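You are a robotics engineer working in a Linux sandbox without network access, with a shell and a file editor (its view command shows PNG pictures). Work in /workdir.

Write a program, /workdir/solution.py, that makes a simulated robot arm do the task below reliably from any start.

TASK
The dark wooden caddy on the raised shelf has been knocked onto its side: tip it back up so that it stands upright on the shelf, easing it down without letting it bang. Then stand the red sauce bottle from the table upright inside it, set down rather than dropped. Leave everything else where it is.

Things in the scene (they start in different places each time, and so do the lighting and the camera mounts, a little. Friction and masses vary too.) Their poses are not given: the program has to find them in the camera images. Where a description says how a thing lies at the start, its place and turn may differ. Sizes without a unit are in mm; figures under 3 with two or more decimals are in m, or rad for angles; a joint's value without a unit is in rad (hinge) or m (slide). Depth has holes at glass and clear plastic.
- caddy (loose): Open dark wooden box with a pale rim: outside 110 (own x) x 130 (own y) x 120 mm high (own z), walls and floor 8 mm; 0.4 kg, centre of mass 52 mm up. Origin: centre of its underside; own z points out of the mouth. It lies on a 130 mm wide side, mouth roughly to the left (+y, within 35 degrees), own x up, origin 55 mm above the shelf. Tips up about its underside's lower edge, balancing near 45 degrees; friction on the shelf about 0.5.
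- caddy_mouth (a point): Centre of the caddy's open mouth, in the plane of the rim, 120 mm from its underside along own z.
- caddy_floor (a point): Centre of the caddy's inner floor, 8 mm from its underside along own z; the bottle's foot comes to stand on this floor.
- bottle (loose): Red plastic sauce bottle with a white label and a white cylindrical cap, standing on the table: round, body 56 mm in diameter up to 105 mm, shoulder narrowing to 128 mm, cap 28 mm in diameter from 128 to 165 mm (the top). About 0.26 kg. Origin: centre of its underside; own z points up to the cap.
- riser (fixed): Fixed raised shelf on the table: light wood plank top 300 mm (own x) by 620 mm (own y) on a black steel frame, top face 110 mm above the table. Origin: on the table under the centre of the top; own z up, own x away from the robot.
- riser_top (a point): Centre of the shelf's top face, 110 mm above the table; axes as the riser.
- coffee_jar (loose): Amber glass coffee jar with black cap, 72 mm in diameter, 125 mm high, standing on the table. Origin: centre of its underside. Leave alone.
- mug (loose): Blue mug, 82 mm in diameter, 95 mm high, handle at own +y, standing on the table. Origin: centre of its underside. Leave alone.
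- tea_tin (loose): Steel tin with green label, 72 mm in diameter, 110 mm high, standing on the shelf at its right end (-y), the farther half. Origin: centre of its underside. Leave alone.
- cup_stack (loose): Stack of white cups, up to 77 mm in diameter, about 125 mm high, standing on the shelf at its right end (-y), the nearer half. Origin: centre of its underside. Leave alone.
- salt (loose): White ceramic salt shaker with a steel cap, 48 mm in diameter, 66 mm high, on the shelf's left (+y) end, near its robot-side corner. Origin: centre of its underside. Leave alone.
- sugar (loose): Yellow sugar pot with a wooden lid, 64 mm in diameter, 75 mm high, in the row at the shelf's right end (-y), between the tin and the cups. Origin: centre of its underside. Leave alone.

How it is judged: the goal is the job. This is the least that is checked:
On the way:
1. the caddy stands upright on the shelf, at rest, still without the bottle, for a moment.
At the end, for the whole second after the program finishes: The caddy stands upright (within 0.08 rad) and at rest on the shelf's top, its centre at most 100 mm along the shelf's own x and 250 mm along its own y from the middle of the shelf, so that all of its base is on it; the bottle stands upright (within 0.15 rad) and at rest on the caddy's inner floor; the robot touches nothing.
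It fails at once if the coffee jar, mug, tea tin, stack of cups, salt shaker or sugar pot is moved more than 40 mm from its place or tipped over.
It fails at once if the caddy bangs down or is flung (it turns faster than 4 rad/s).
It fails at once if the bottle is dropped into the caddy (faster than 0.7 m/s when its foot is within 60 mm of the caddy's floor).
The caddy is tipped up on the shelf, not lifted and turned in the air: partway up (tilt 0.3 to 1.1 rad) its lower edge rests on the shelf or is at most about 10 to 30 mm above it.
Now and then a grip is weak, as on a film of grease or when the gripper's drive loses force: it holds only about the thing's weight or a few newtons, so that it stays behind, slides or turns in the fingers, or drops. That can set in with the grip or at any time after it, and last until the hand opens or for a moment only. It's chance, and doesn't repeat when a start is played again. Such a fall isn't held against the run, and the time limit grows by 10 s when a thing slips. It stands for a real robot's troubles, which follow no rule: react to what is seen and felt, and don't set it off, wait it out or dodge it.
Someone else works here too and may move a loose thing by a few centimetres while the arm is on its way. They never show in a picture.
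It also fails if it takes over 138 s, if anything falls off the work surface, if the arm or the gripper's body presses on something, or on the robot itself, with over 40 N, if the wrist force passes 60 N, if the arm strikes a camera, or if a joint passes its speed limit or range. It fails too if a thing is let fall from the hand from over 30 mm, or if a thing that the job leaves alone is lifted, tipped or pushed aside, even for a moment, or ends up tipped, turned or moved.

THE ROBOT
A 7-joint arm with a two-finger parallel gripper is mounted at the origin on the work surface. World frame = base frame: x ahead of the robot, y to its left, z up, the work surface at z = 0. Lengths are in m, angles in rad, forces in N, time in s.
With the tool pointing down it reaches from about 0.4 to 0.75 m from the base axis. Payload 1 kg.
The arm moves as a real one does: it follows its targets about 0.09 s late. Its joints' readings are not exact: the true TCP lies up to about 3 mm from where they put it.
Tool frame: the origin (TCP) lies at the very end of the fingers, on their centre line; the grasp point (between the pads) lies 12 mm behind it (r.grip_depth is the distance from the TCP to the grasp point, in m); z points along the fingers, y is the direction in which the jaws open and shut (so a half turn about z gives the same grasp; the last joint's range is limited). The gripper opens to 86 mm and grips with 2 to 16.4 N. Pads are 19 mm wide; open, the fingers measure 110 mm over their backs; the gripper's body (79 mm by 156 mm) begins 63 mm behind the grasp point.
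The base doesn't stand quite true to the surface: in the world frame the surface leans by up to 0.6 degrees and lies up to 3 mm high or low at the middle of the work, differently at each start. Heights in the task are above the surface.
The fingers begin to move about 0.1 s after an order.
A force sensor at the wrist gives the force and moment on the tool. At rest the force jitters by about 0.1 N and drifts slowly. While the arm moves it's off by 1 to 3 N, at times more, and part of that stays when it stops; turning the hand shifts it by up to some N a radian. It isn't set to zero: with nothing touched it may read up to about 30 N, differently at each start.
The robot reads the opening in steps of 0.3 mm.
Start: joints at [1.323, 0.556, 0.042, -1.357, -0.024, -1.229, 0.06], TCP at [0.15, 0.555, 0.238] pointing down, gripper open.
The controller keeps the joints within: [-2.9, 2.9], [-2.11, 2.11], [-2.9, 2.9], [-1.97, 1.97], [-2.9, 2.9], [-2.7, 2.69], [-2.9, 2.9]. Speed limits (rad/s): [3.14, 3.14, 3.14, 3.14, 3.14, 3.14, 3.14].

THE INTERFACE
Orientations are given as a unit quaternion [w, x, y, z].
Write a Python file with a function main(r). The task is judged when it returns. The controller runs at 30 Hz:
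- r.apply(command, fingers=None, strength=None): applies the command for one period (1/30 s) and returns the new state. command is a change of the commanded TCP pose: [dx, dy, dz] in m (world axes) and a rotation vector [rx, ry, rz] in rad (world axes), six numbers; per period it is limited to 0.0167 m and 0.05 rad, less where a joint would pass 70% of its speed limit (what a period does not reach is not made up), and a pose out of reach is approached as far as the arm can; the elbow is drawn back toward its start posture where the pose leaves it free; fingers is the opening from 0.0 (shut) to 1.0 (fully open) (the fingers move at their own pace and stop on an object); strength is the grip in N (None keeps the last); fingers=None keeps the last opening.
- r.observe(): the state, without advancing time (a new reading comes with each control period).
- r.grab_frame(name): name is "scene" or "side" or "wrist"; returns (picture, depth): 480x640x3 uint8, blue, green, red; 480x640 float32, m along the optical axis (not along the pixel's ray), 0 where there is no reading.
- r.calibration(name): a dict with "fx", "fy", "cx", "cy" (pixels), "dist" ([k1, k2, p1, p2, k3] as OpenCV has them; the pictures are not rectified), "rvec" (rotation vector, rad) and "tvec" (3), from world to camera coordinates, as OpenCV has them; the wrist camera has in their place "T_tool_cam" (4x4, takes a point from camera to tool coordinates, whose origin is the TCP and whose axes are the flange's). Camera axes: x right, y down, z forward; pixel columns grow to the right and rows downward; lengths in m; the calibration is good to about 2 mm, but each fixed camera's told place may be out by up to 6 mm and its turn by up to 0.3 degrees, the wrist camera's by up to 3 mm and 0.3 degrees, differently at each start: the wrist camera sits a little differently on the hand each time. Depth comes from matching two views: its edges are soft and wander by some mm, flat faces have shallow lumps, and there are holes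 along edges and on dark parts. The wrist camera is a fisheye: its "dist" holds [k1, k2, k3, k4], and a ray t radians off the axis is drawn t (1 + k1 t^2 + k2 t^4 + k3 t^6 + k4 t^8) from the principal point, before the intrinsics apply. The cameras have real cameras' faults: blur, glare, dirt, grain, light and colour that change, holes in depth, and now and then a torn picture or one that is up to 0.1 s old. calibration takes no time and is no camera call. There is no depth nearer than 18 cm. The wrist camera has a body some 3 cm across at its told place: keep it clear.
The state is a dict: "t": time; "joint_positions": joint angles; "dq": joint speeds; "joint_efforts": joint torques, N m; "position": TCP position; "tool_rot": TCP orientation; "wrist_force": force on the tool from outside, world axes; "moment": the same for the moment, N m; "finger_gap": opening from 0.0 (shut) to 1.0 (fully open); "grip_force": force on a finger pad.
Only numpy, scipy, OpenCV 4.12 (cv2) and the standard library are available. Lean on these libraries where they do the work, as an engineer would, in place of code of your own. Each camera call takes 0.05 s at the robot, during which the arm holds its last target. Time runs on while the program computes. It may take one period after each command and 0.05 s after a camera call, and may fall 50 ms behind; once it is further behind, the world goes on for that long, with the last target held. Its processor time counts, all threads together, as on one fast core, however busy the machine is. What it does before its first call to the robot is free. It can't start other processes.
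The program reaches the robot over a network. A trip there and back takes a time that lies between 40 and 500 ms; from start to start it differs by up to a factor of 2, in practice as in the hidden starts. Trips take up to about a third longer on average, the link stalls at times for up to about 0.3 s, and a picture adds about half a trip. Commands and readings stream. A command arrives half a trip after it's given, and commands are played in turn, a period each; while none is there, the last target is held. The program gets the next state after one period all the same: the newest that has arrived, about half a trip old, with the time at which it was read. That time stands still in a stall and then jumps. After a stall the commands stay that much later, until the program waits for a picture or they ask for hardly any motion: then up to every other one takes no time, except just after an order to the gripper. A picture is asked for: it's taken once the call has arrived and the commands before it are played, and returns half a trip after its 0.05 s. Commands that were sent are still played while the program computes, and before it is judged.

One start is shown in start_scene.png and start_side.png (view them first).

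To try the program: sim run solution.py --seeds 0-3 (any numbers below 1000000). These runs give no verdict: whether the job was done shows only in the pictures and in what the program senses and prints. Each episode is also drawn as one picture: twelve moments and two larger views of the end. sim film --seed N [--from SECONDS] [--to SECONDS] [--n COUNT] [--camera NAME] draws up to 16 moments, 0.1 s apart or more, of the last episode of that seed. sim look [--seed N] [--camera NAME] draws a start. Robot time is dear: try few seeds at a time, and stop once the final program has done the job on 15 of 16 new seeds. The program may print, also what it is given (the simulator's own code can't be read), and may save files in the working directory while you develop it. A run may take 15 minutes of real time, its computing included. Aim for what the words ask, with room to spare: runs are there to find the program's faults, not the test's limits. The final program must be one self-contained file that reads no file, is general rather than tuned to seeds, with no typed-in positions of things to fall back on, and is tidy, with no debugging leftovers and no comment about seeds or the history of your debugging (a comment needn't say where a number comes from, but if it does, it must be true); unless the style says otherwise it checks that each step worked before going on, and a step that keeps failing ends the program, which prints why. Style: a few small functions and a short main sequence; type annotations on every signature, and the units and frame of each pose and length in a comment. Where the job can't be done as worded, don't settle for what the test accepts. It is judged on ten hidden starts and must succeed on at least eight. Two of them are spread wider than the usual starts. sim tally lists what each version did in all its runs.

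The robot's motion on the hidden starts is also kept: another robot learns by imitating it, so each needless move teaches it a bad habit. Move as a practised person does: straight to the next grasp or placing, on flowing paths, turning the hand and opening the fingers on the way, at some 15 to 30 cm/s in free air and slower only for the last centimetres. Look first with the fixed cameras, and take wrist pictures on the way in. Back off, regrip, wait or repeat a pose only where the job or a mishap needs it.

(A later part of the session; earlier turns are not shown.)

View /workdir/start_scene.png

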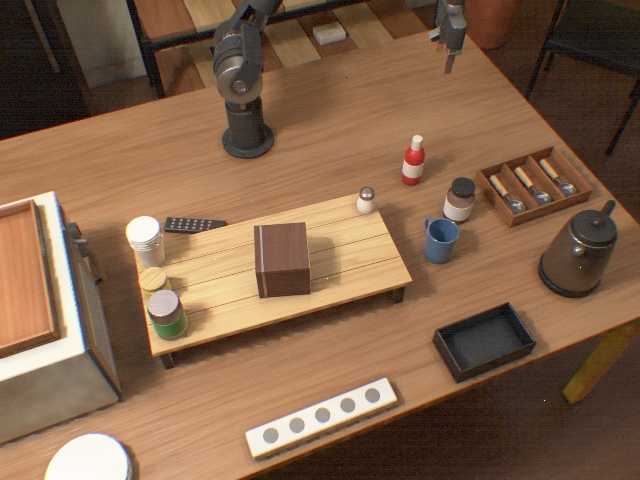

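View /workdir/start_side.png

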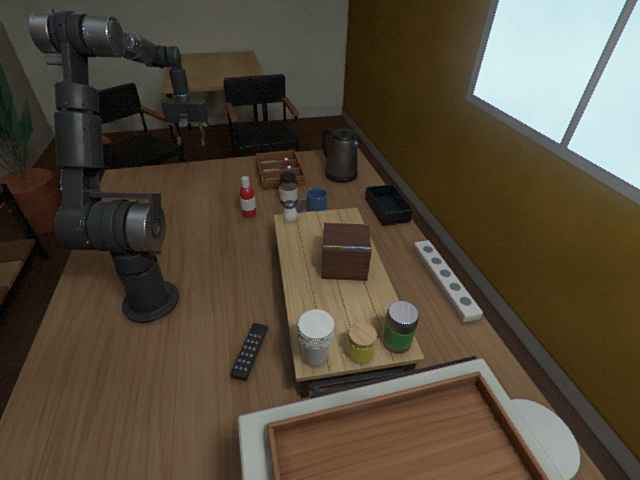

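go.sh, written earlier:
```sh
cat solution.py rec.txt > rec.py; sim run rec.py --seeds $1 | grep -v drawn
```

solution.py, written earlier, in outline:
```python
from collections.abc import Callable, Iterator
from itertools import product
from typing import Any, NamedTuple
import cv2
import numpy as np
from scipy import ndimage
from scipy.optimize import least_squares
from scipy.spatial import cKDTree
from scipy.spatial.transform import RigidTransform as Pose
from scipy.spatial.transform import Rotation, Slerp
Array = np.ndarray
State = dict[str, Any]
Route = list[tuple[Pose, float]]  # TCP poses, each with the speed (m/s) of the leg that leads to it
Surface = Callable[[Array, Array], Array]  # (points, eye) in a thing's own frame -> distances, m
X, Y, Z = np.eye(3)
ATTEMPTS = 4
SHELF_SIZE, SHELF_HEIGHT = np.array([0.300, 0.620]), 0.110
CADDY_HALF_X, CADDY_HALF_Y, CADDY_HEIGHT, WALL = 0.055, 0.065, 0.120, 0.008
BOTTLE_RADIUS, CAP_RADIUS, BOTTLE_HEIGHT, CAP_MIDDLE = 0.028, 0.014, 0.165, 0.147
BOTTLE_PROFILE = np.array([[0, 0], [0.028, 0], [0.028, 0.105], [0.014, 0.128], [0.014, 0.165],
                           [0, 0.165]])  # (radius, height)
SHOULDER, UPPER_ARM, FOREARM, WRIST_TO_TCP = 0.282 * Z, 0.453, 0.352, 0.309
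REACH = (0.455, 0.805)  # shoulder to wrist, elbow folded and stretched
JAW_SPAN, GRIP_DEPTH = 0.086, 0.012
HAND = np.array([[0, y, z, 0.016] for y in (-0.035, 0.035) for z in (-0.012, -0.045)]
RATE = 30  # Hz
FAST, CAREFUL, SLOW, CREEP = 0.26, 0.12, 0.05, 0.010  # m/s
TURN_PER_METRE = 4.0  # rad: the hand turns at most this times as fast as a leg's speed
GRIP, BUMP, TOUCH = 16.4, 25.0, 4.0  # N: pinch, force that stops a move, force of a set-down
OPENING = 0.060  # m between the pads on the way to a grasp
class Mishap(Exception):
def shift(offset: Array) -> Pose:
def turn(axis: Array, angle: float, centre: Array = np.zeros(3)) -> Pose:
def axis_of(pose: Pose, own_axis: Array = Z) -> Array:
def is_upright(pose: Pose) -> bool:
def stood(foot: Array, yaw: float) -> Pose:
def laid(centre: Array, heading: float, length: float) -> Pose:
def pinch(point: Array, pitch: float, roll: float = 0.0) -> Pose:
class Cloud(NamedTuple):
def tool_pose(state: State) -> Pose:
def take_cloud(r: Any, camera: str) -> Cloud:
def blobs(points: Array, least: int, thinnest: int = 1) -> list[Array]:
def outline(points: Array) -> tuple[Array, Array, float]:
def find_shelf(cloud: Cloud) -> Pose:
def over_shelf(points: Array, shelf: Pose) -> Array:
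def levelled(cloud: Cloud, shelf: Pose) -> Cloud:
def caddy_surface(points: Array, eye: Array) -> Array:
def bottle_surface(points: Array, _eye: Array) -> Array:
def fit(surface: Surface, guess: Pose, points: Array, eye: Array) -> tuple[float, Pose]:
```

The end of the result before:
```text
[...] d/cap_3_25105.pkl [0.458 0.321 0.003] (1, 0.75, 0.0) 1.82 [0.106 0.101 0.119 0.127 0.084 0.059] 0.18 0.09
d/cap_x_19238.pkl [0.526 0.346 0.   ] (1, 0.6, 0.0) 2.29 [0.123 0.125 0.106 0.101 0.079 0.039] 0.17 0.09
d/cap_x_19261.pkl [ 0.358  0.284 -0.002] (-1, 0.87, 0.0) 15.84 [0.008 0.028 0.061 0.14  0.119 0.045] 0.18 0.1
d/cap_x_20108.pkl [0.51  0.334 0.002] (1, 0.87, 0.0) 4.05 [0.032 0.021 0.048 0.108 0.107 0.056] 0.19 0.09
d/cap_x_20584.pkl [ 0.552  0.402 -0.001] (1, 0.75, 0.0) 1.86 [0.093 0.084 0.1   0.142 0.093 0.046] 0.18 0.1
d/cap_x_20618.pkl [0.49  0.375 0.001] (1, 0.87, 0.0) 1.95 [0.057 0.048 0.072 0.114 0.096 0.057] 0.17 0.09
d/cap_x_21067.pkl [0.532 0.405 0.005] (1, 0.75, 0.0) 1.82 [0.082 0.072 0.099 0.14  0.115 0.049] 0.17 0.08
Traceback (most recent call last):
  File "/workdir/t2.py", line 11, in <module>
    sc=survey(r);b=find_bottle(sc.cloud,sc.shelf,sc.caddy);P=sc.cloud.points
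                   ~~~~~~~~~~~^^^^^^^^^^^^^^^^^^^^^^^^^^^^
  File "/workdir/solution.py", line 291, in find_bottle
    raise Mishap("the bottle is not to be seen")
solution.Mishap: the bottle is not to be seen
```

```bash
cd /workdir; sh go.sh 0; ls -t pics | head -1; cat > t3.py <<'E'
import pickle,cv2,numpy as np
o=pickle.load(open('d/cap_x_21122.pkl','rb'));im,d=o['scene'][0]
dd=d[100:300,340:540];dc=cv2.applyColorMap(np.clip((dd-1.5)/.5*255,0,255).astype('u1'),cv2.COLORMAP_TURBO);dc[dd==0]=0
cv2.imwrite('v.png',cv2.resize(np.hstack([im[100:300,340:540],dc]),None,fx=3,fy=3,interpolation=0))
E
python3 t3.py
```

View /workdir/v.png

```text
seed 0: ran (32.02 s, 1.0 s of it while the program computed)
  peaks (forces smoothed over 0.04 s; joint_speed as a share of its limit): {'wrist_N': 21.44, 'joint_speed': 0.26}
  printed:
    log 22991
    (1, 0.6, 0.0) 1.9854922747213193 [ 0.4764 -0.0295  0.1685] [ 0.4705 -0.0278  0.166 ]
    standing [ 0.4772 -0.0845  0.1135]
    (0.0, np.float64(4.71238898038469), 0.0) 0.8614659859623104
    caddy [ 0.4737 -0.0823  0.1074] [0. 0. 1.]
    bottle [0.4518 0.3605 0.0052]
    bottle [0.4523 0.3584 0.006 ]
    held 0.7457898432705151 [ 0.4728 -0.0815  0.2652] [ 0.4749 -0.0806  0.2633] [ 0.4783 -0.0867  0.1091]
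1 run
film_30_0.png
```

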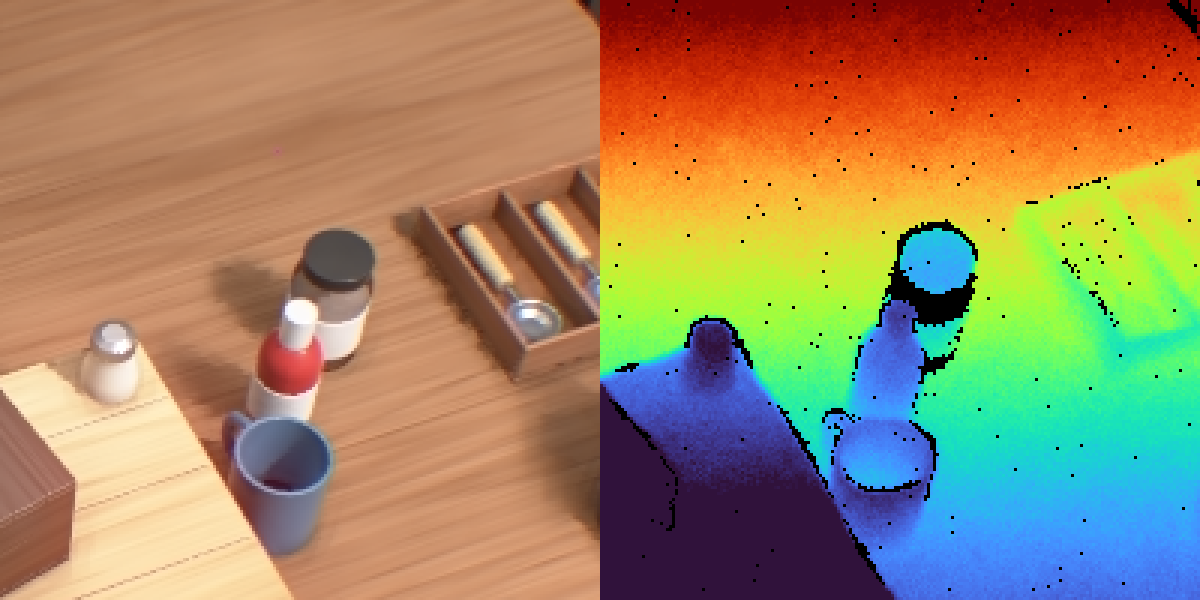

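```bash
cd /workdir; cat > tr.py <<'E'
import pickle,sys,numpy as np,cv2
from scipy.spatial.transform import Rotation as Ro
L=pickle.load(open('d/log_%s.pkl'%sys.argv[1],'rb'));st=[s for _,_,s in L['steps']]
T=np.array([s['t'] for s in st]);P=np.array([s['position'] for s in st]);F=np.array([s['wrist_force'] for s in st]);F-=F[5]
G=np.array([s['finger_gap']*86 for s in st]);GF=np.array([s['grip_force'] for s in st]);Q=np.array([s['joint_positions'] for s in st])
V=np.array([np.linalg.norm(c[:3])*30 for c,_,_ in L['steps']])
W=1500;img=np.full((1000,W,3),255,'u1');col=[(0,0,255),(0,160,0),(255,0,0),(0,0,0),(255,0,255),(0,160,255),(160,160,0)]
def panel(k,Y,lo,hi,tick):
    y=lambda v:(200*k+195-(np.clip(v,lo,hi)-lo)/(hi-lo)*190)
    for v in np.arange(np.ceil(lo/tick)*tick,hi,tick):cv2.line(img,(0,int(y(v))),(W,int(y(v))),(220,)*3);cv2.putText(img,'%.2g'%v,(0,int(y(v))),0,.35,(0,0,0))
    for j,c in enumerate(np.atleast_2d(Y.T)):cv2.polylines(img,[np.c_[T/T[-1]*(W-1),y(c)].astype('i4')],False,col[j])
for t in range(0,int(T[-1])+1,2):x=int(t/T[-1]*W);cv2.line(img,(x,0),(x,1000),(230,)*3);cv2.putText(img,str(t),(x,12),0,.4,(0,0,0))
panel(0,P,-.3,.75,.1);panel(1,F,-20,25,5);panel(2,np.c_[G,GF],0,90,10);panel(3,V,0,.35,.05);panel(4,Q,-3,3,1)
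cv2.imwrite('v.png',img)
fr=[f[0] for n,f,_,_ in L['frames']][:12]
while len(fr)%3:fr.append(fr[0]*0)
cv2.imwrite('w.png',np.vstack([np.hstack(fr[i:i+3]) for i in range(0,len(fr),3)]))
E
python3 tr.py 22991; sim film --seed 0 --from 6 --to 15 --n 16 --camera side
```

View /workdir/v.png

View /workdir/w.png

```text
picture: /workdir/pics/part_0_0.png
```

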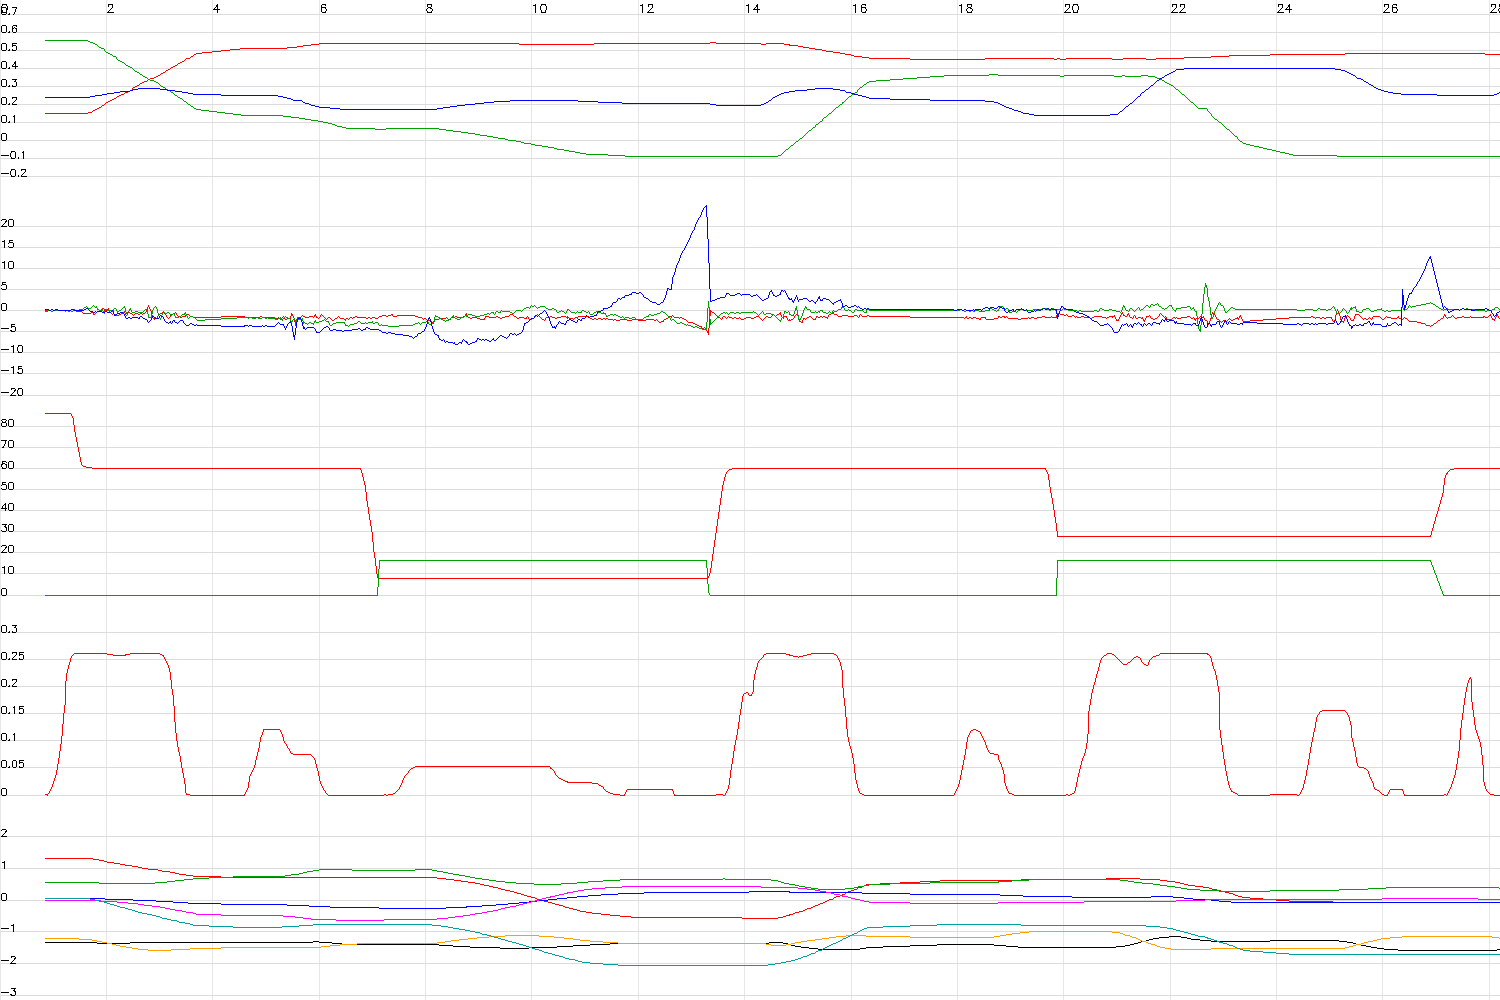

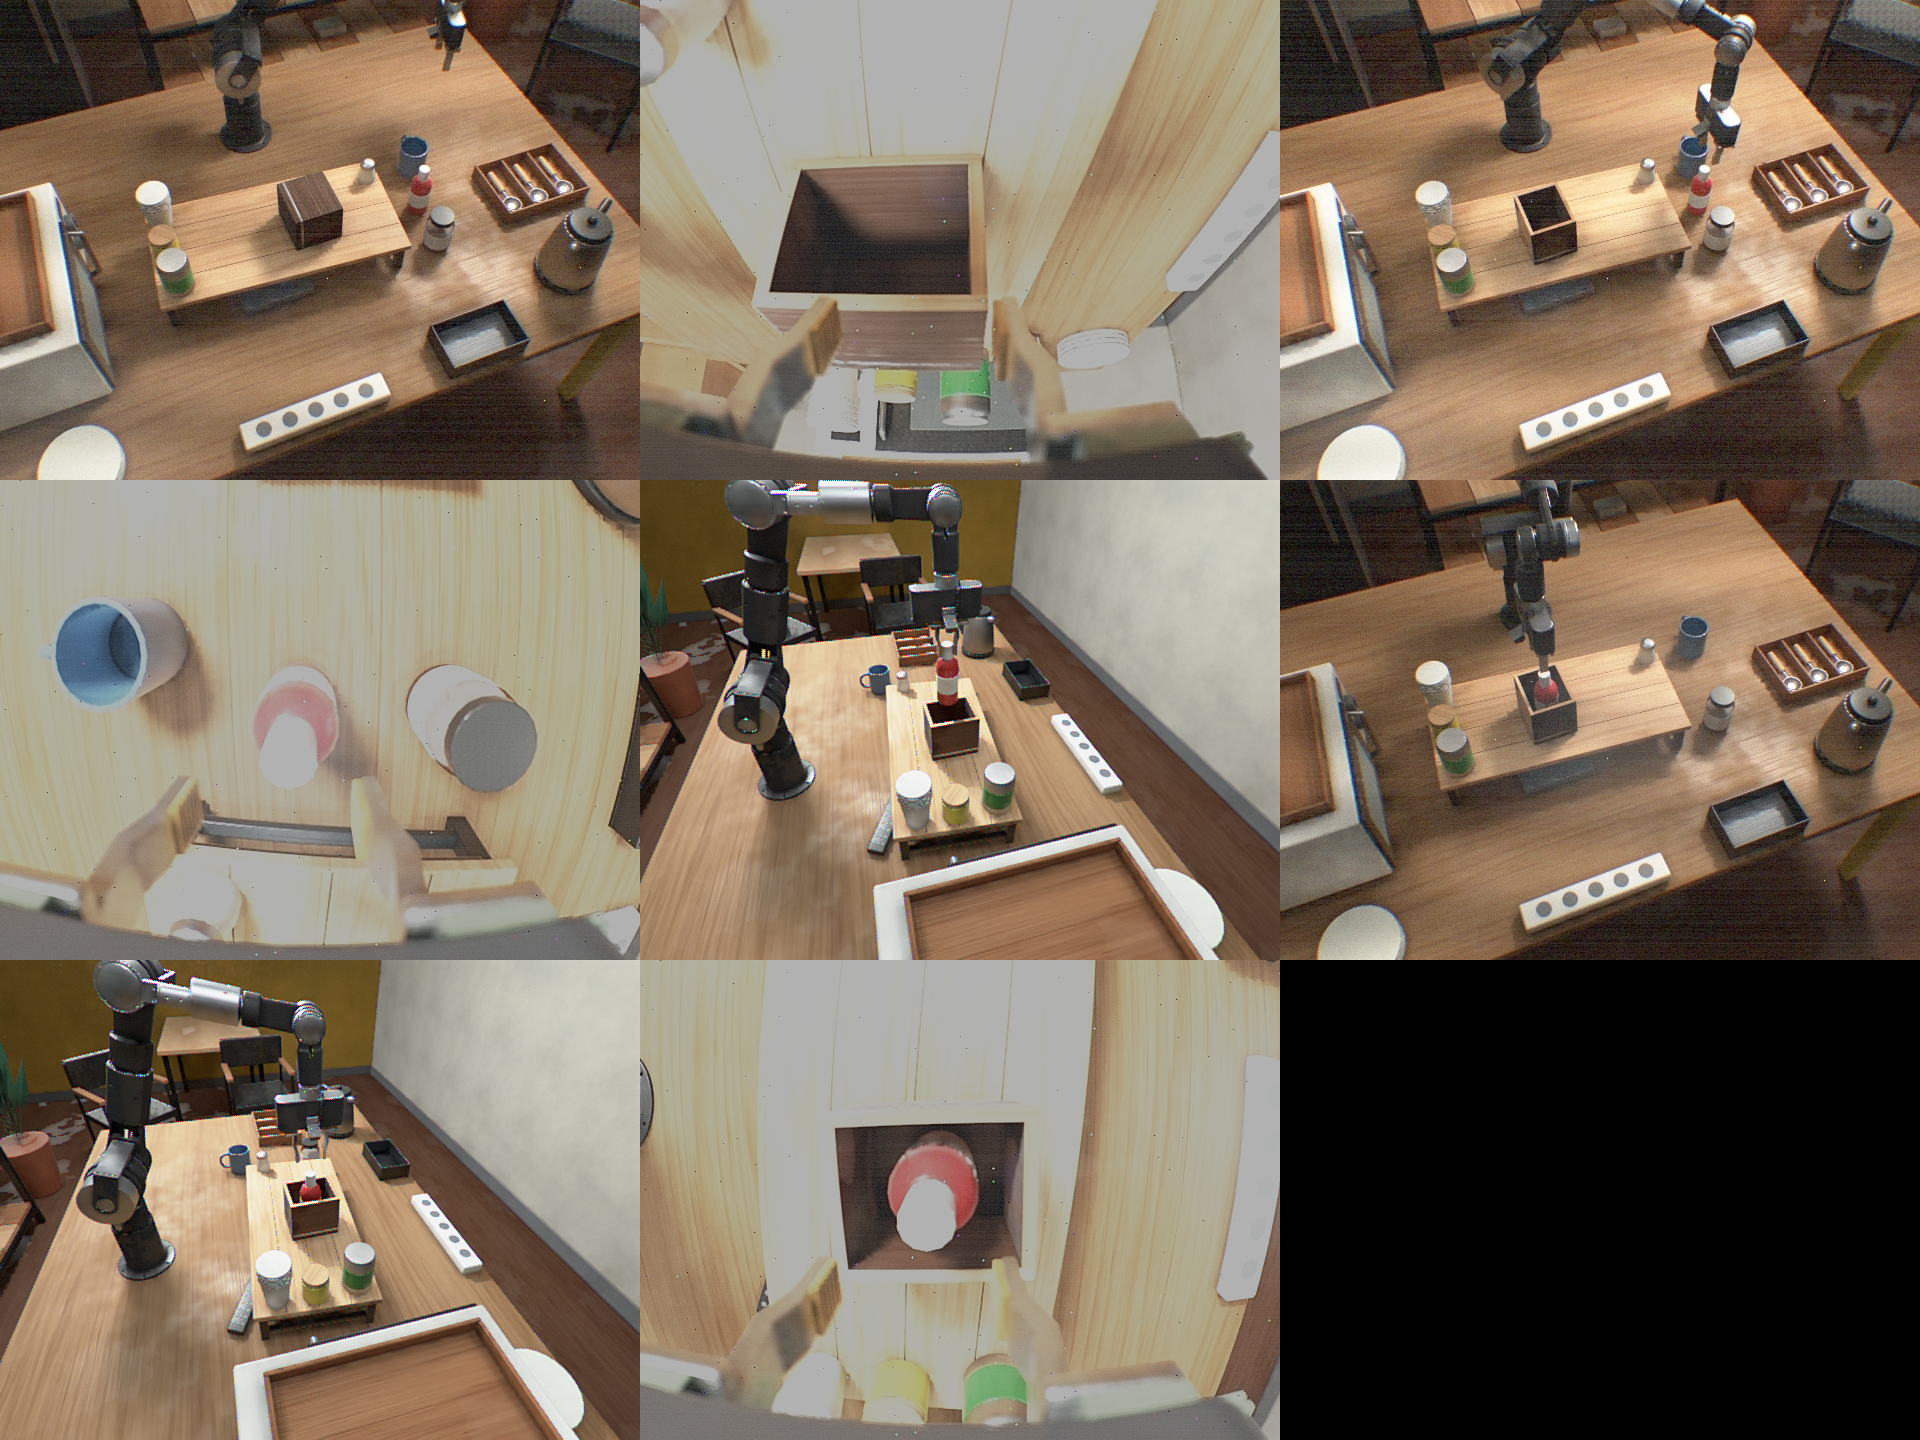

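View /workdir/pics/part_0_0.png

```bash
cd /workdir; cat > t3.py <<'E'
import pickle,numpy as np
from solution import *
np.set_printoptions(precision=4,suppress=True,linewidth=190)
class R:
    def __init__(s,o):s.o=o
    def grab_frame(s,n):return s.o[n][0]
    def calibration(s,n):return s.o[n+'_c']
sc=survey(R(pickle.load(open('d/cap_x_21122.pkl','rb'))));c=sc.cloud
print(sc.shelf.as_matrix())
m=around_bottle(c.points,stood(np.array([.555,.33,0]),0),.005);print(over_shelf(c.points[m],sc.shelf).mean(),np.percentile(c.redness[m],[50,75,90]))
for b in blobs(c.points[abs(c.points[:, 2] - SHELF_HEIGHT) < 0.02], 2000, 5):print(outline(b))
L=pickle.load(open('d/log_22991.pkl','rb'))
C=np.cumsum([c for c,_,_ in L['steps']],0)
for i,(c,f,s) in enumerate(L['steps']):
    if 7<s['t']<13.6 and i%4==0 or 25.8<s['t']<27.3 and i%2==0:print(round(s['t'],2),s['position'],L['steps'][0][2]['position']+C[i,:3],s['wrist_force'].round(1),s['moment'].round(2),round(s['finger_gap']*86,1),round(s['grip_force'],1))
E
python3 t3.py
```

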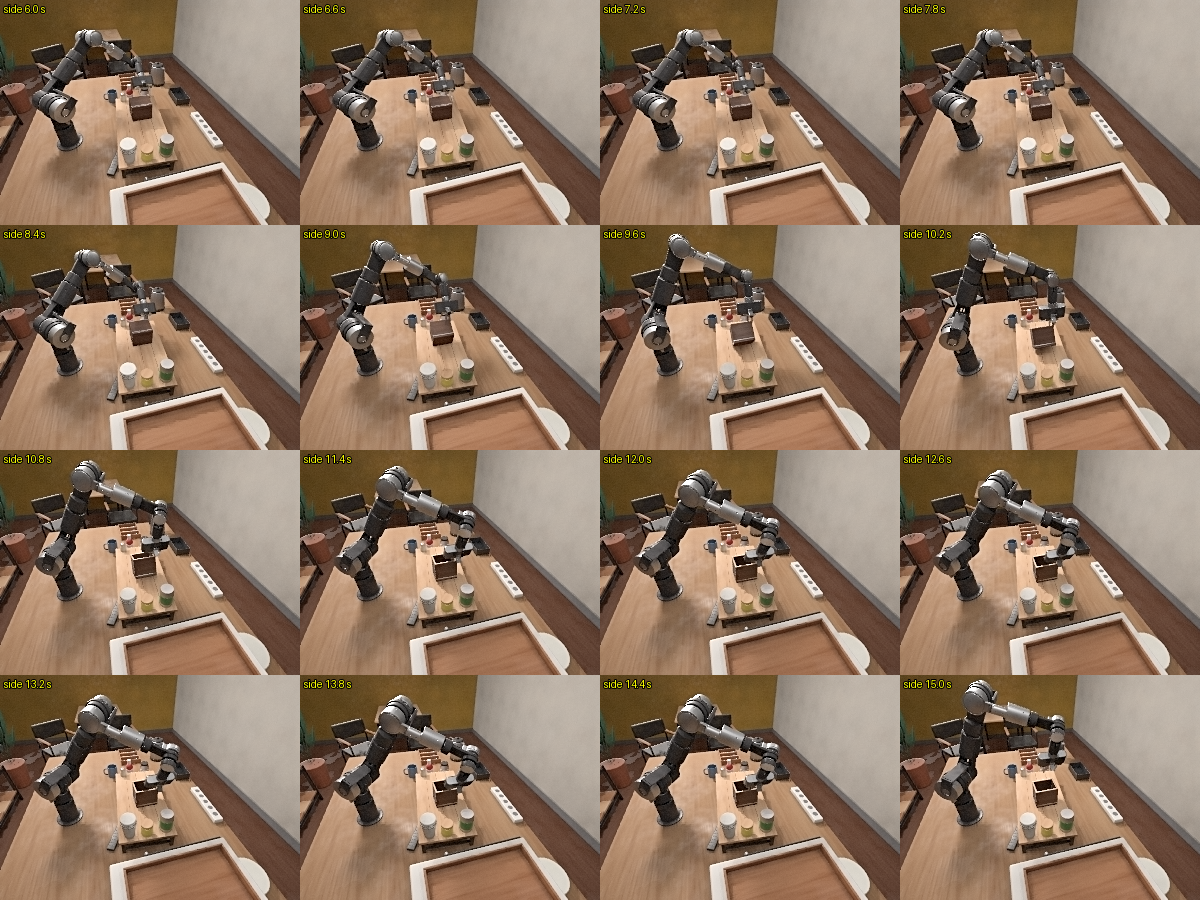

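```text
[[ 0.9998 -0.0212  0.      0.6411]
 [ 0.0212  0.9998  0.     -0.0528]
 [ 0.      0.      1.      0.11  ]
 [ 0.      0.      0.      1.    ]]
0.0 [0.0486 0.6468 0.7327]
(array([ 0.6411, -0.0528,  0.    ]), array([0.3124, 0.5654]), np.float64(0.021169842012068157))
7.03 [0.5362 0.0649 0.1739] [0.5343 0.0669 0.1731] [  3.4   6.6 -20.9] [ 1.22 -0.25  0.02] 22.0 0.0
7.17 [0.536  0.0643 0.174 ] [0.5343 0.0669 0.1731] [  3.6   6.3 -21.4] [ 1.2  -0.34  0.12] 7.9 16.4
7.27 [0.5357 0.0648 0.174 ] [0.5343 0.0669 0.1731] [  3.4   6.1 -21.7] [ 1.19 -0.36  0.16] 7.9 16.4
7.44 [0.5352 0.0657 0.174 ] [0.5343 0.0667 0.1733] [  3.6   6.  -21.9] [ 1.2  -0.37  0.16] 7.9 16.4
7.57 [0.535  0.0661 0.174 ] [0.5343 0.0655 0.175 ] [  3.8   6.1 -22.1] [ 1.23 -0.39  0.16] 7.9 16.4
7.71 [0.5349 0.0663 0.174 ] [0.5343 0.0625 0.179 ] [  3.8   6.2 -22.4] [ 1.28 -0.41  0.18] 7.9 16.4
7.85 [0.5349 0.0664 0.174 ] [0.5344 0.0582 0.1843] [  3.4   6.5 -22.2] [ 1.28 -0.33  0.05] 7.9 16.4
7.97 [0.535  0.0664 0.174 ] [0.5345 0.0535 0.1896] [  2.8   6.8 -21.2] [ 1.15 -0.3  -0.04] 7.9 16.4
8.05 [0.5351 0.0664 0.174 ] [0.5346 0.0484 0.1945] [  2.5   7.2 -19. ] [ 0.75 -0.29 -0.17] 7.9 16.4
8.24 [0.5366 0.0652 0.1763] [0.5346 0.043  0.1991] [  2.8   8.  -22.3] [ 1.48 -0.25 -0.12] 7.9 16.4
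8.38 [0.5369 0.0593 0.1827] [0.5347 0.0373 0.2033] [  3.1   7.1 -24. ] [ 1.76 -0.38 -0.02] 7.9 16.4
8.5 [0.5369 0.0547 0.1881] [0.5348 0.0314 0.2072] [  3.3   8.1 -23.9] [ 1.76 -0.41 -0.02] 7.9 16.4
8.61 [0.5369 0.0504 0.1924] [0.5349 0.0252 0.2107] [  3.2   7.6 -24.3] [ 1.72 -0.44 -0.02] 7.9 16.4
8.75 [0.5368 0.0444 0.1976] [0.535  0.0188 0.2138] [  3.8   8.6 -23.7] [ 1.67 -0.48 -0.02] 7.9 16.4
8.85 [0.5366 0.04   0.201 ] [0.5351 0.0123 0.2164] [  3.    8.8 -24.1] [ 1.61 -0.49 -0.02] 7.9 16.4
9.05 [0.5364 0.0307 0.2073] [0.5352 0.0056 0.2187] [  2.9   8.4 -23.5] [ 1.49 -0.52 -0.03] 7.9 16.5
9.17 [0.5362 0.025  0.2105] [ 0.5353 -0.0013  0.2205] [  3.4   8.9 -23.5] [ 1.4  -0.54 -0.04] 7.9 16.5
9.31 [0.536  0.0178 0.214 ] [ 0.5354 -0.0082  0.2218] [  3.2   8.8 -23.3] [ 1.27 -0.55 -0.06] 7.9 16.5
9.44 [0.5358 0.0109 0.2168] [ 0.5355 -0.0152  0.2227] [  3.1   9.6 -22.1] [ 1.14 -0.55 -0.06] 7.9 16.5
9.57 [0.5356 0.0039 0.2192] [ 0.5356 -0.0223  0.2232] [  3.5   9.5 -22.6] [ 1.01 -0.55 -0.07] 7.9 16.5
9.71 [ 0.535  -0.0034  0.2209] [ 0.5357 -0.0294  0.2232] [  3.2   9.6 -22.3] [ 0.87 -0.56 -0.07] 7.9 16.5
9.84 [ 0.5336 -0.0108  0.2214] [ 0.5358 -0.0364  0.2228] [  3.3   9.9 -20.9] [ 0.72 -0.54 -0.08] 7.9 16.5
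9.96 [ 0.5334 -0.0171  0.2222] [ 0.5359 -0.0435  0.2219] [  2.9  10.2 -18.7] [ 0.64 -0.44 -0.13] 7.9 16.4
10.08 [ 0.5335 -0.0237  0.2229] [ 0.536  -0.0504  0.2206] [  3.5  10.7 -17.6] [ 0.58 -0.43 -0.14] 7.9 16.4
10.25 [ 0.5336 -0.0326  0.2231] [ 0.5361 -0.0573  0.2188] [  2.6  10.6 -16.4] [ 0.49 -0.41 -0.15] 7.9 16.4
10.36 [ 0.5334 -0.0383  0.2231] [ 0.5362 -0.0638  0.2167] [  3.6   9.9 -19.2] [ 0.32 -0.48 -0.15] 7.9 16.4
10.46 [ 0.5327 -0.0441  0.2241] [ 0.5363 -0.069   0.2147] [  3.   10.  -20.5] [ 0.08 -0.51 -0.11] 7.9 16.5
10.64 [ 0.5333 -0.054   0.2234] [ 0.5363 -0.0726  0.2131] [  3.4   9.1 -19.5] [-0.11 -0.52 -0.13] 7.9 16.5
10.75 [ 0.5334 -0.0598  0.2219] [ 0.5364 -0.0753  0.2118] [  3.    9.3 -18.8] [-0.23 -0.53 -0.13] 7.9 16.5
10.89 [ 0.5335 -0.0673  0.2194] [ 0.5364 -0.078   0.2105] [  3.5   9.3 -18.5] [-0.35 -0.5  -0.14] 7.9 16.5
11.03 [ 0.5336 -0.0739  0.2168] [ 0.5365 -0.0805  0.2091] [  3.4   9.2 -17.6] [-0.39 -0.45 -0.17] 7.9 16.4
11.18 [ 0.5348 -0.0768  0.2146] [ 0.5365 -0.0831  0.2076] [  2.9   9.1 -17.5] [-0.55 -0.34 -0.1 ] 7.9 16.4
11.32 [ 0.5364 -0.0766  0.2129] [ 0.5365 -0.0852  0.2063] [  2.9   9.  -16.3] [-0.5  -0.27 -0.1 ] 7.9 16.4
11.42 [ 0.5369 -0.0783  0.2116] [ 0.5365 -0.0863  0.2057] [  2.9   8.4 -15.9] [-0.5  -0.19 -0.06] 7.9 16.4
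11.57 [ 0.5373 -0.0811  0.2099] [ 0.5365 -0.0866  0.2055] [  2.7   8.8 -14.4] [-0.45 -0.11 -0.04] 7.9 16.4
11.71 [ 0.5376 -0.0836  0.2082] [ 0.5365 -0.0866  0.2055] [  2.7   8.3 -13.3] [-0.41 -0.08 -0.02] 7.9 16.4
11.84 [ 0.5376 -0.086   0.2068] [ 0.5365 -0.0866  0.2047] [  2.5   7.8 -12.6] [-0.33 -0.05  0.01] 7.9 16.4
11.97 [ 0.5377 -0.0873  0.206 ] [ 0.5365 -0.0866  0.2033] [  2.7   7.6 -12.2] [-0.3  -0.03  0.03] 7.9 16.4
12.1 [ 0.5378 -0.0874  0.2058] [ 0.5365 -0.0866  0.202 ] [  2.5   7.8 -12.8] [-0.38 -0.01  0.02] 7.9 16.4
12.22 [ 0.5384 -0.0864  0.2058] [ 0.5365 -0.0866  0.2007] [  2.8   8.7 -13.9] [-0.51 -0.06 -0.05] 7.9 16.4
12.38 [ 0.5386 -0.0861  0.2059] [ 0.5365 -0.0866  0.1993] [  2.5   8.9 -14.8] [-0.57 -0.03 -0.01] 7.9 16.4
12.5 [ 0.5394 -0.0863  0.2057] [ 0.5365 -0.0866  0.198 ] [  2.7   9.3 -13.7] [-0.35  0.07 -0.04] 7.9 16.4
12.6 [ 0.5397 -0.0873  0.2048] [ 0.5365 -0.0866  0.1967] [  3.4   8.  -11.4] [-0.28 -0.01 -0.07] 7.9 16.4
12.69 [ 0.5398 -0.0878  0.2043] [ 0.5365 -0.0866  0.1957] [ 3.3  7.3 -7.7] [ 0.02 -0.05 -0.07] 7.9 16.4
12.91 [ 0.5398 -0.0877  0.2043] [ 0.5365 -0.0866  0.1957] [ 2.4  6.1 -0.9] [0.52 0.12 0.04] 7.9 16.4
13.02 [ 0.5398 -0.0877  0.2043] [ 0.5365 -0.0866  0.1957] [2.1 6.  2. ] [0.75 0.19 0.1 ] 7.9 16.4
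13.16 [ 0.5398 -0.0877  0.2043] [ 0.5365 -0.0866  0.1957] [1.2 5.5 5.6] [1.05 0.31 0.18] 7.9 16.4
13.29 [ 0.5398 -0.0877  0.2043] [ 0.5365 -0.0866  0.1957] [0.5 5.3 8.5] [1.3  0.4  0.24] 7.9 16.4
25.83 [ 0.4809 -0.0884  0.3009] [ 0.4781 -0.0869  0.2548] [  3.6   9.5 -19.3] [ 0.27 -0.26 -0.1 ] 27.7 16.4
25.95 [ 0.4807 -0.0882  0.2836] [ 0.4781 -0.0869  0.2542] [  3.6   9.9 -19.7] [ 0.27 -0.26 -0.1 ] 27.7 16.4
26.01 [ 0.4804 -0.0881  0.2766] [ 0.4781 -0.0869  0.2541] [  2.9   9.6 -20. ] [ 0.28 -0.25 -0.1 ] 27.7 16.4
26.07 [ 0.4802 -0.088   0.2709] [ 0.4781 -0.0869  0.2541] [  3.4   9.7 -20. ] [ 0.3  -0.27 -0.11] 27.7 16.4
26.12 [ 0.4801 -0.0881  0.2684] [ 0.4781 -0.0869  0.2539] [  3.4   9.6 -19.8] [ 0.29 -0.24 -0.1 ] 27.7 16.4
26.18 [ 0.4801 -0.0883  0.2654] [ 0.4781 -0.0869  0.2533] [  3.1   9.7 -19.7] [ 0.28 -0.25 -0.1 ] 27.7 16.4
26.27 [ 0.4801 -0.088   0.2611] [ 0.4781 -0.0869  0.2526] [  3.1   9.8 -19.5] [ 0.28 -0.27 -0.09] 27.7 16.4
26.32 [ 0.4799 -0.0876  0.2587] [ 0.4781 -0.0869  0.2519] [  3.1   9.8 -19.7] [ 0.29 -0.26 -0.1 ] 27.7 16.4
26.39 [ 0.4795 -0.0874  0.2562] [ 0.4781 -0.0869  0.2513] [  2.9  10.7 -11.3] [ 0.5  -0.28 -0.09] 27.7 16.4
26.49 [ 0.4799 -0.0877  0.2562] [ 0.4781 -0.0869  0.2513] [  2.6  10.4 -13.1] [ 0.42  0.01 -0.11] 27.7 16.4
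26.55 [ 0.48   -0.0877  0.2562] [ 0.4781 -0.0869  0.2513] [  2.3  10.5 -12.3] [ 0.46  0.06 -0.11] 27.7 16.4
26.61 [ 0.4799 -0.0877  0.2562] [ 0.4781 -0.0869  0.2513] [  2.3  10.7 -10.9] [ 0.49  0.1  -0.12] 27.7 16.4
26.68 [ 0.4799 -0.0877  0.2562] [ 0.4781 -0.0869  0.2513] [ 2.2 10.9 -9.8] [ 0.51  0.11 -0.12] 27.7 16.4
26.74 [ 0.48   -0.0877  0.2562] [ 0.4781 -0.0869  0.2513] [ 1.9 11.1 -8.2] [ 0.55  0.18 -0.12] 27.7 16.4
26.81 [ 0.48   -0.0878  0.2561] [ 0.4781 -0.0869  0.2513] [ 1.6 11.1 -6.5] [ 0.59  0.27 -0.11] 27.7 16.4
26.88 [ 0.48   -0.0879  0.2561] [ 0.4781 -0.0869  0.2513] [ 1.4 11.4 -4.6] [ 0.63  0.36 -0.13] 27.7 16.4
26.92 [ 0.4801 -0.0878  0.2561] [ 0.4781 -0.0869  0.2513] [ 1.2 11.5 -3.6] [ 0.65  0.42 -0.12] 27.7 16.4
26.92 [ 0.4801 -0.0878  0.2561] [ 0.4781 -0.0869  0.2513] [ 1.2 11.5 -3.6] [ 0.65  0.42 -0.12] 27.7 16.4
26.92 [ 0.4801 -0.0878  0.2561] [ 0.4781 -0.0869  0.2513] [ 1.2 11.5 -3.6] [ 0.65  0.42 -0.12] 27.7 16.4
27.15 [ 0.4794 -0.0866  0.2515] [ 0.4781 -0.0869  0.2513] [  3.4   9.7 -15.9] [ 0.3  -0.25 -0.1 ] 49.2 0.0
27.22 [ 0.4798 -0.0863  0.2514] [ 0.4781 -0.0869  0.2513] [  3.2  10.  -15.9] [ 0.3  -0.25 -0.1 ] 57.3 0.0
27.25 [ 0.4794 -0.0863  0.2509] [ 0.4781 -0.0869  0.2515] [  3.2   9.9 -16.8] [ 0.31 -0.24 -0.1 ] 58.5 0.0
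```

```bash
cd /workdir; cat > t3.py <<'E'
import pickle,numpy as np,glob
import solution as S
from solution import *
np.set_printoptions(precision=4,suppress=True,linewidth=190)
class R:
    def __init__(s,o):s.o=o
    def grab_frame(s,n):return s.o[n][0]
    def calibration(s,n):return s.o[n+'_c']
sc=survey(R(pickle.load(open('d/cap_x_21122.pkl','rb'))));c=sc.cloud
F=S.fit
def fit(*a):
    x=F(*a);print(a[1].translation,len(a[2]),x[0],x[1].translation);return x
S.fit=fit
try:find_bottle(c,sc.shelf,sc.caddy)
except Mishap:pass
fit_bottle(c,stood(np.array([.555,.33,0]),0),c.points[:,2]>.018)
# wrist residuals
L=pickle.load(open('d/log_22991.pkl','rb'))
class W:
    def __init__(s,i):s.f=L['frames'][i]
    def grab_frame(s,n):return s.f[1]
    def calibration(s,n):return L['cal'][n]
    def observe(s):return s.f[2]
sc=survey(W(0));c=take_cloud(W(1),'wrist');cd=find_caddy(c,sc.shelf)
p=cd.inv().apply(c.points);p=p[np.all(abs(p-[0,0,.06])<.1,1)]
ims=[]
for a,b in((2,0),(2,1),(1,0)):
    im=np.full((600,600,3),255,'u1');o=np.array([0,0,.06]);f=lambda q:(((q-o)[...,[a,b]]*3000)+300).astype(int)
    for lo,hi in (([-.055,-.065,0],[.055,.065,.12]),([-.047,-.057,.008],[.047,.057,.12])):cv2.rectangle(im,tuple(f(np.array(lo)).tolist()),tuple(f(np.array(hi)).tolist()),(0,0,255))
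    q=f(p).clip(0,599);im[q[:,1],q[:,0]]=0;ims.append(im)
d=L['frames'][1][1][1];dc=cv2.applyColorMap(np.clip((d-.15)/.3*255,0,255).astype('u1'),cv2.COLORMAP_TURBO);dc[d==0]=0
d=L['frames'][3][1][1];dd=cv2.applyColorMap(np.clip((d-.15)/.3*255,0,255).astype('u1'),cv2.COLORMAP_TURBO);dd[d==0]=0
cv2.imwrite('v.png',np.vstack([np.hstack(ims),np.hstack([dc,dd,np.zeros((480,520,3),'u1')])]))
E
python3 t3.py
```

View /workdir/v.png

```text
[0.574  0.3259 0.    ] 1129 0.32316869586537605 [0.5862 0.3134 0.0245]
[0.5862 0.3134 0.0245] 947 0.3851523683179829 [0.5859 0.3101 0.0277]
[0.5292 0.3382 0.028 ] 895 0.3499923956298221 [0.5302 0.3458 0.0475]
[0.5302 0.3458 0.0475] 889 0.3710645006377072 [0.5322 0.3497 0.0525]
[0.6847 0.2831 0.028 ] 895 0.4409184650839474 [0.6821 0.2895 0.0475]
[0.6821 0.2895 0.0475] 906 0.4677261462024116 [0.681  0.2961 0.0511]
[ 0.7009 -0.2783  0.138 ] 737 0.3253683892223569 [ 0.73   -0.3106  0.1403]
[ 0.73   -0.3106  0.1403] 516 0.4783531047144143 [ 0.7277 -0.3096  0.1384]
[ 0.8143 -0.3981  0.138 ] 737 0.3359632654521232 [ 0.8085 -0.415   0.1405]
[ 0.8085 -0.415   0.1405] 523 0.4837634968038247 [ 0.8064 -0.4167  0.1387]
[0.0149 0.0897 0.028 ] 555 0.3891152050221014 [0.0296 0.0746 0.0458]
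[0.0296 0.0746 0.0458] 516 0.42735290162024114 [0.0335 0.073  0.0473]
[ 0.0195 -0.0752  0.028 ] 555 0.3960383055227114 [ 0.01   -0.0681  0.0457]
[ 0.01   -0.0681  0.0457] 514 0.4307173306144465 [ 0.0088 -0.0676  0.0464]
[ 0.5219 -0.3441  0.138 ] 1120 0.5165210130181821 [ 0.5802 -0.3576  0.1602]
[ 0.5802 -0.3576  0.1602] 1002 0.62945828217786 [ 0.5804 -0.3548  0.1615]
[ 0.6867 -0.3522  0.138 ] 1120 0.4667641808932477 [ 0.6914 -0.3487  0.1598]
[ 0.6914 -0.3487  0.1598] 1005 0.569045658777187 [ 0.6908 -0.3483  0.1606]
[0.555 0.33  0.   ] 780 0.697524048129361 [0.5575 0.3392 0.0005]
[0.5575 0.3392 0.0005] 708 0.7746421243951623 [0.5572 0.3393 0.0014]
[0.4732 0.0293 0.11  ] 3393 0.49969952246262866 [0.4702 0.0277 0.1011]
[0.4732 0.0293 0.11  ] 3393 0.4890632749992868 [0.4797 0.0373 0.1011]
[ 0.4735 -0.0307  0.165 ] 3393 0.7819378830125852 [ 0.4705 -0.0278  0.166 ]
[0.481  0.0309 0.11  ] 6185 0.532667251101465 [0.4655 0.0349 0.103 ]
[0.481  0.0309 0.11  ] 6185 0.5668959812173 [0.4753 0.0349 0.1035]
[ 0.4957 -0.0273  0.165 ] 6185 0.9566298591145597 [ 0.4764 -0.0295  0.1685]
```

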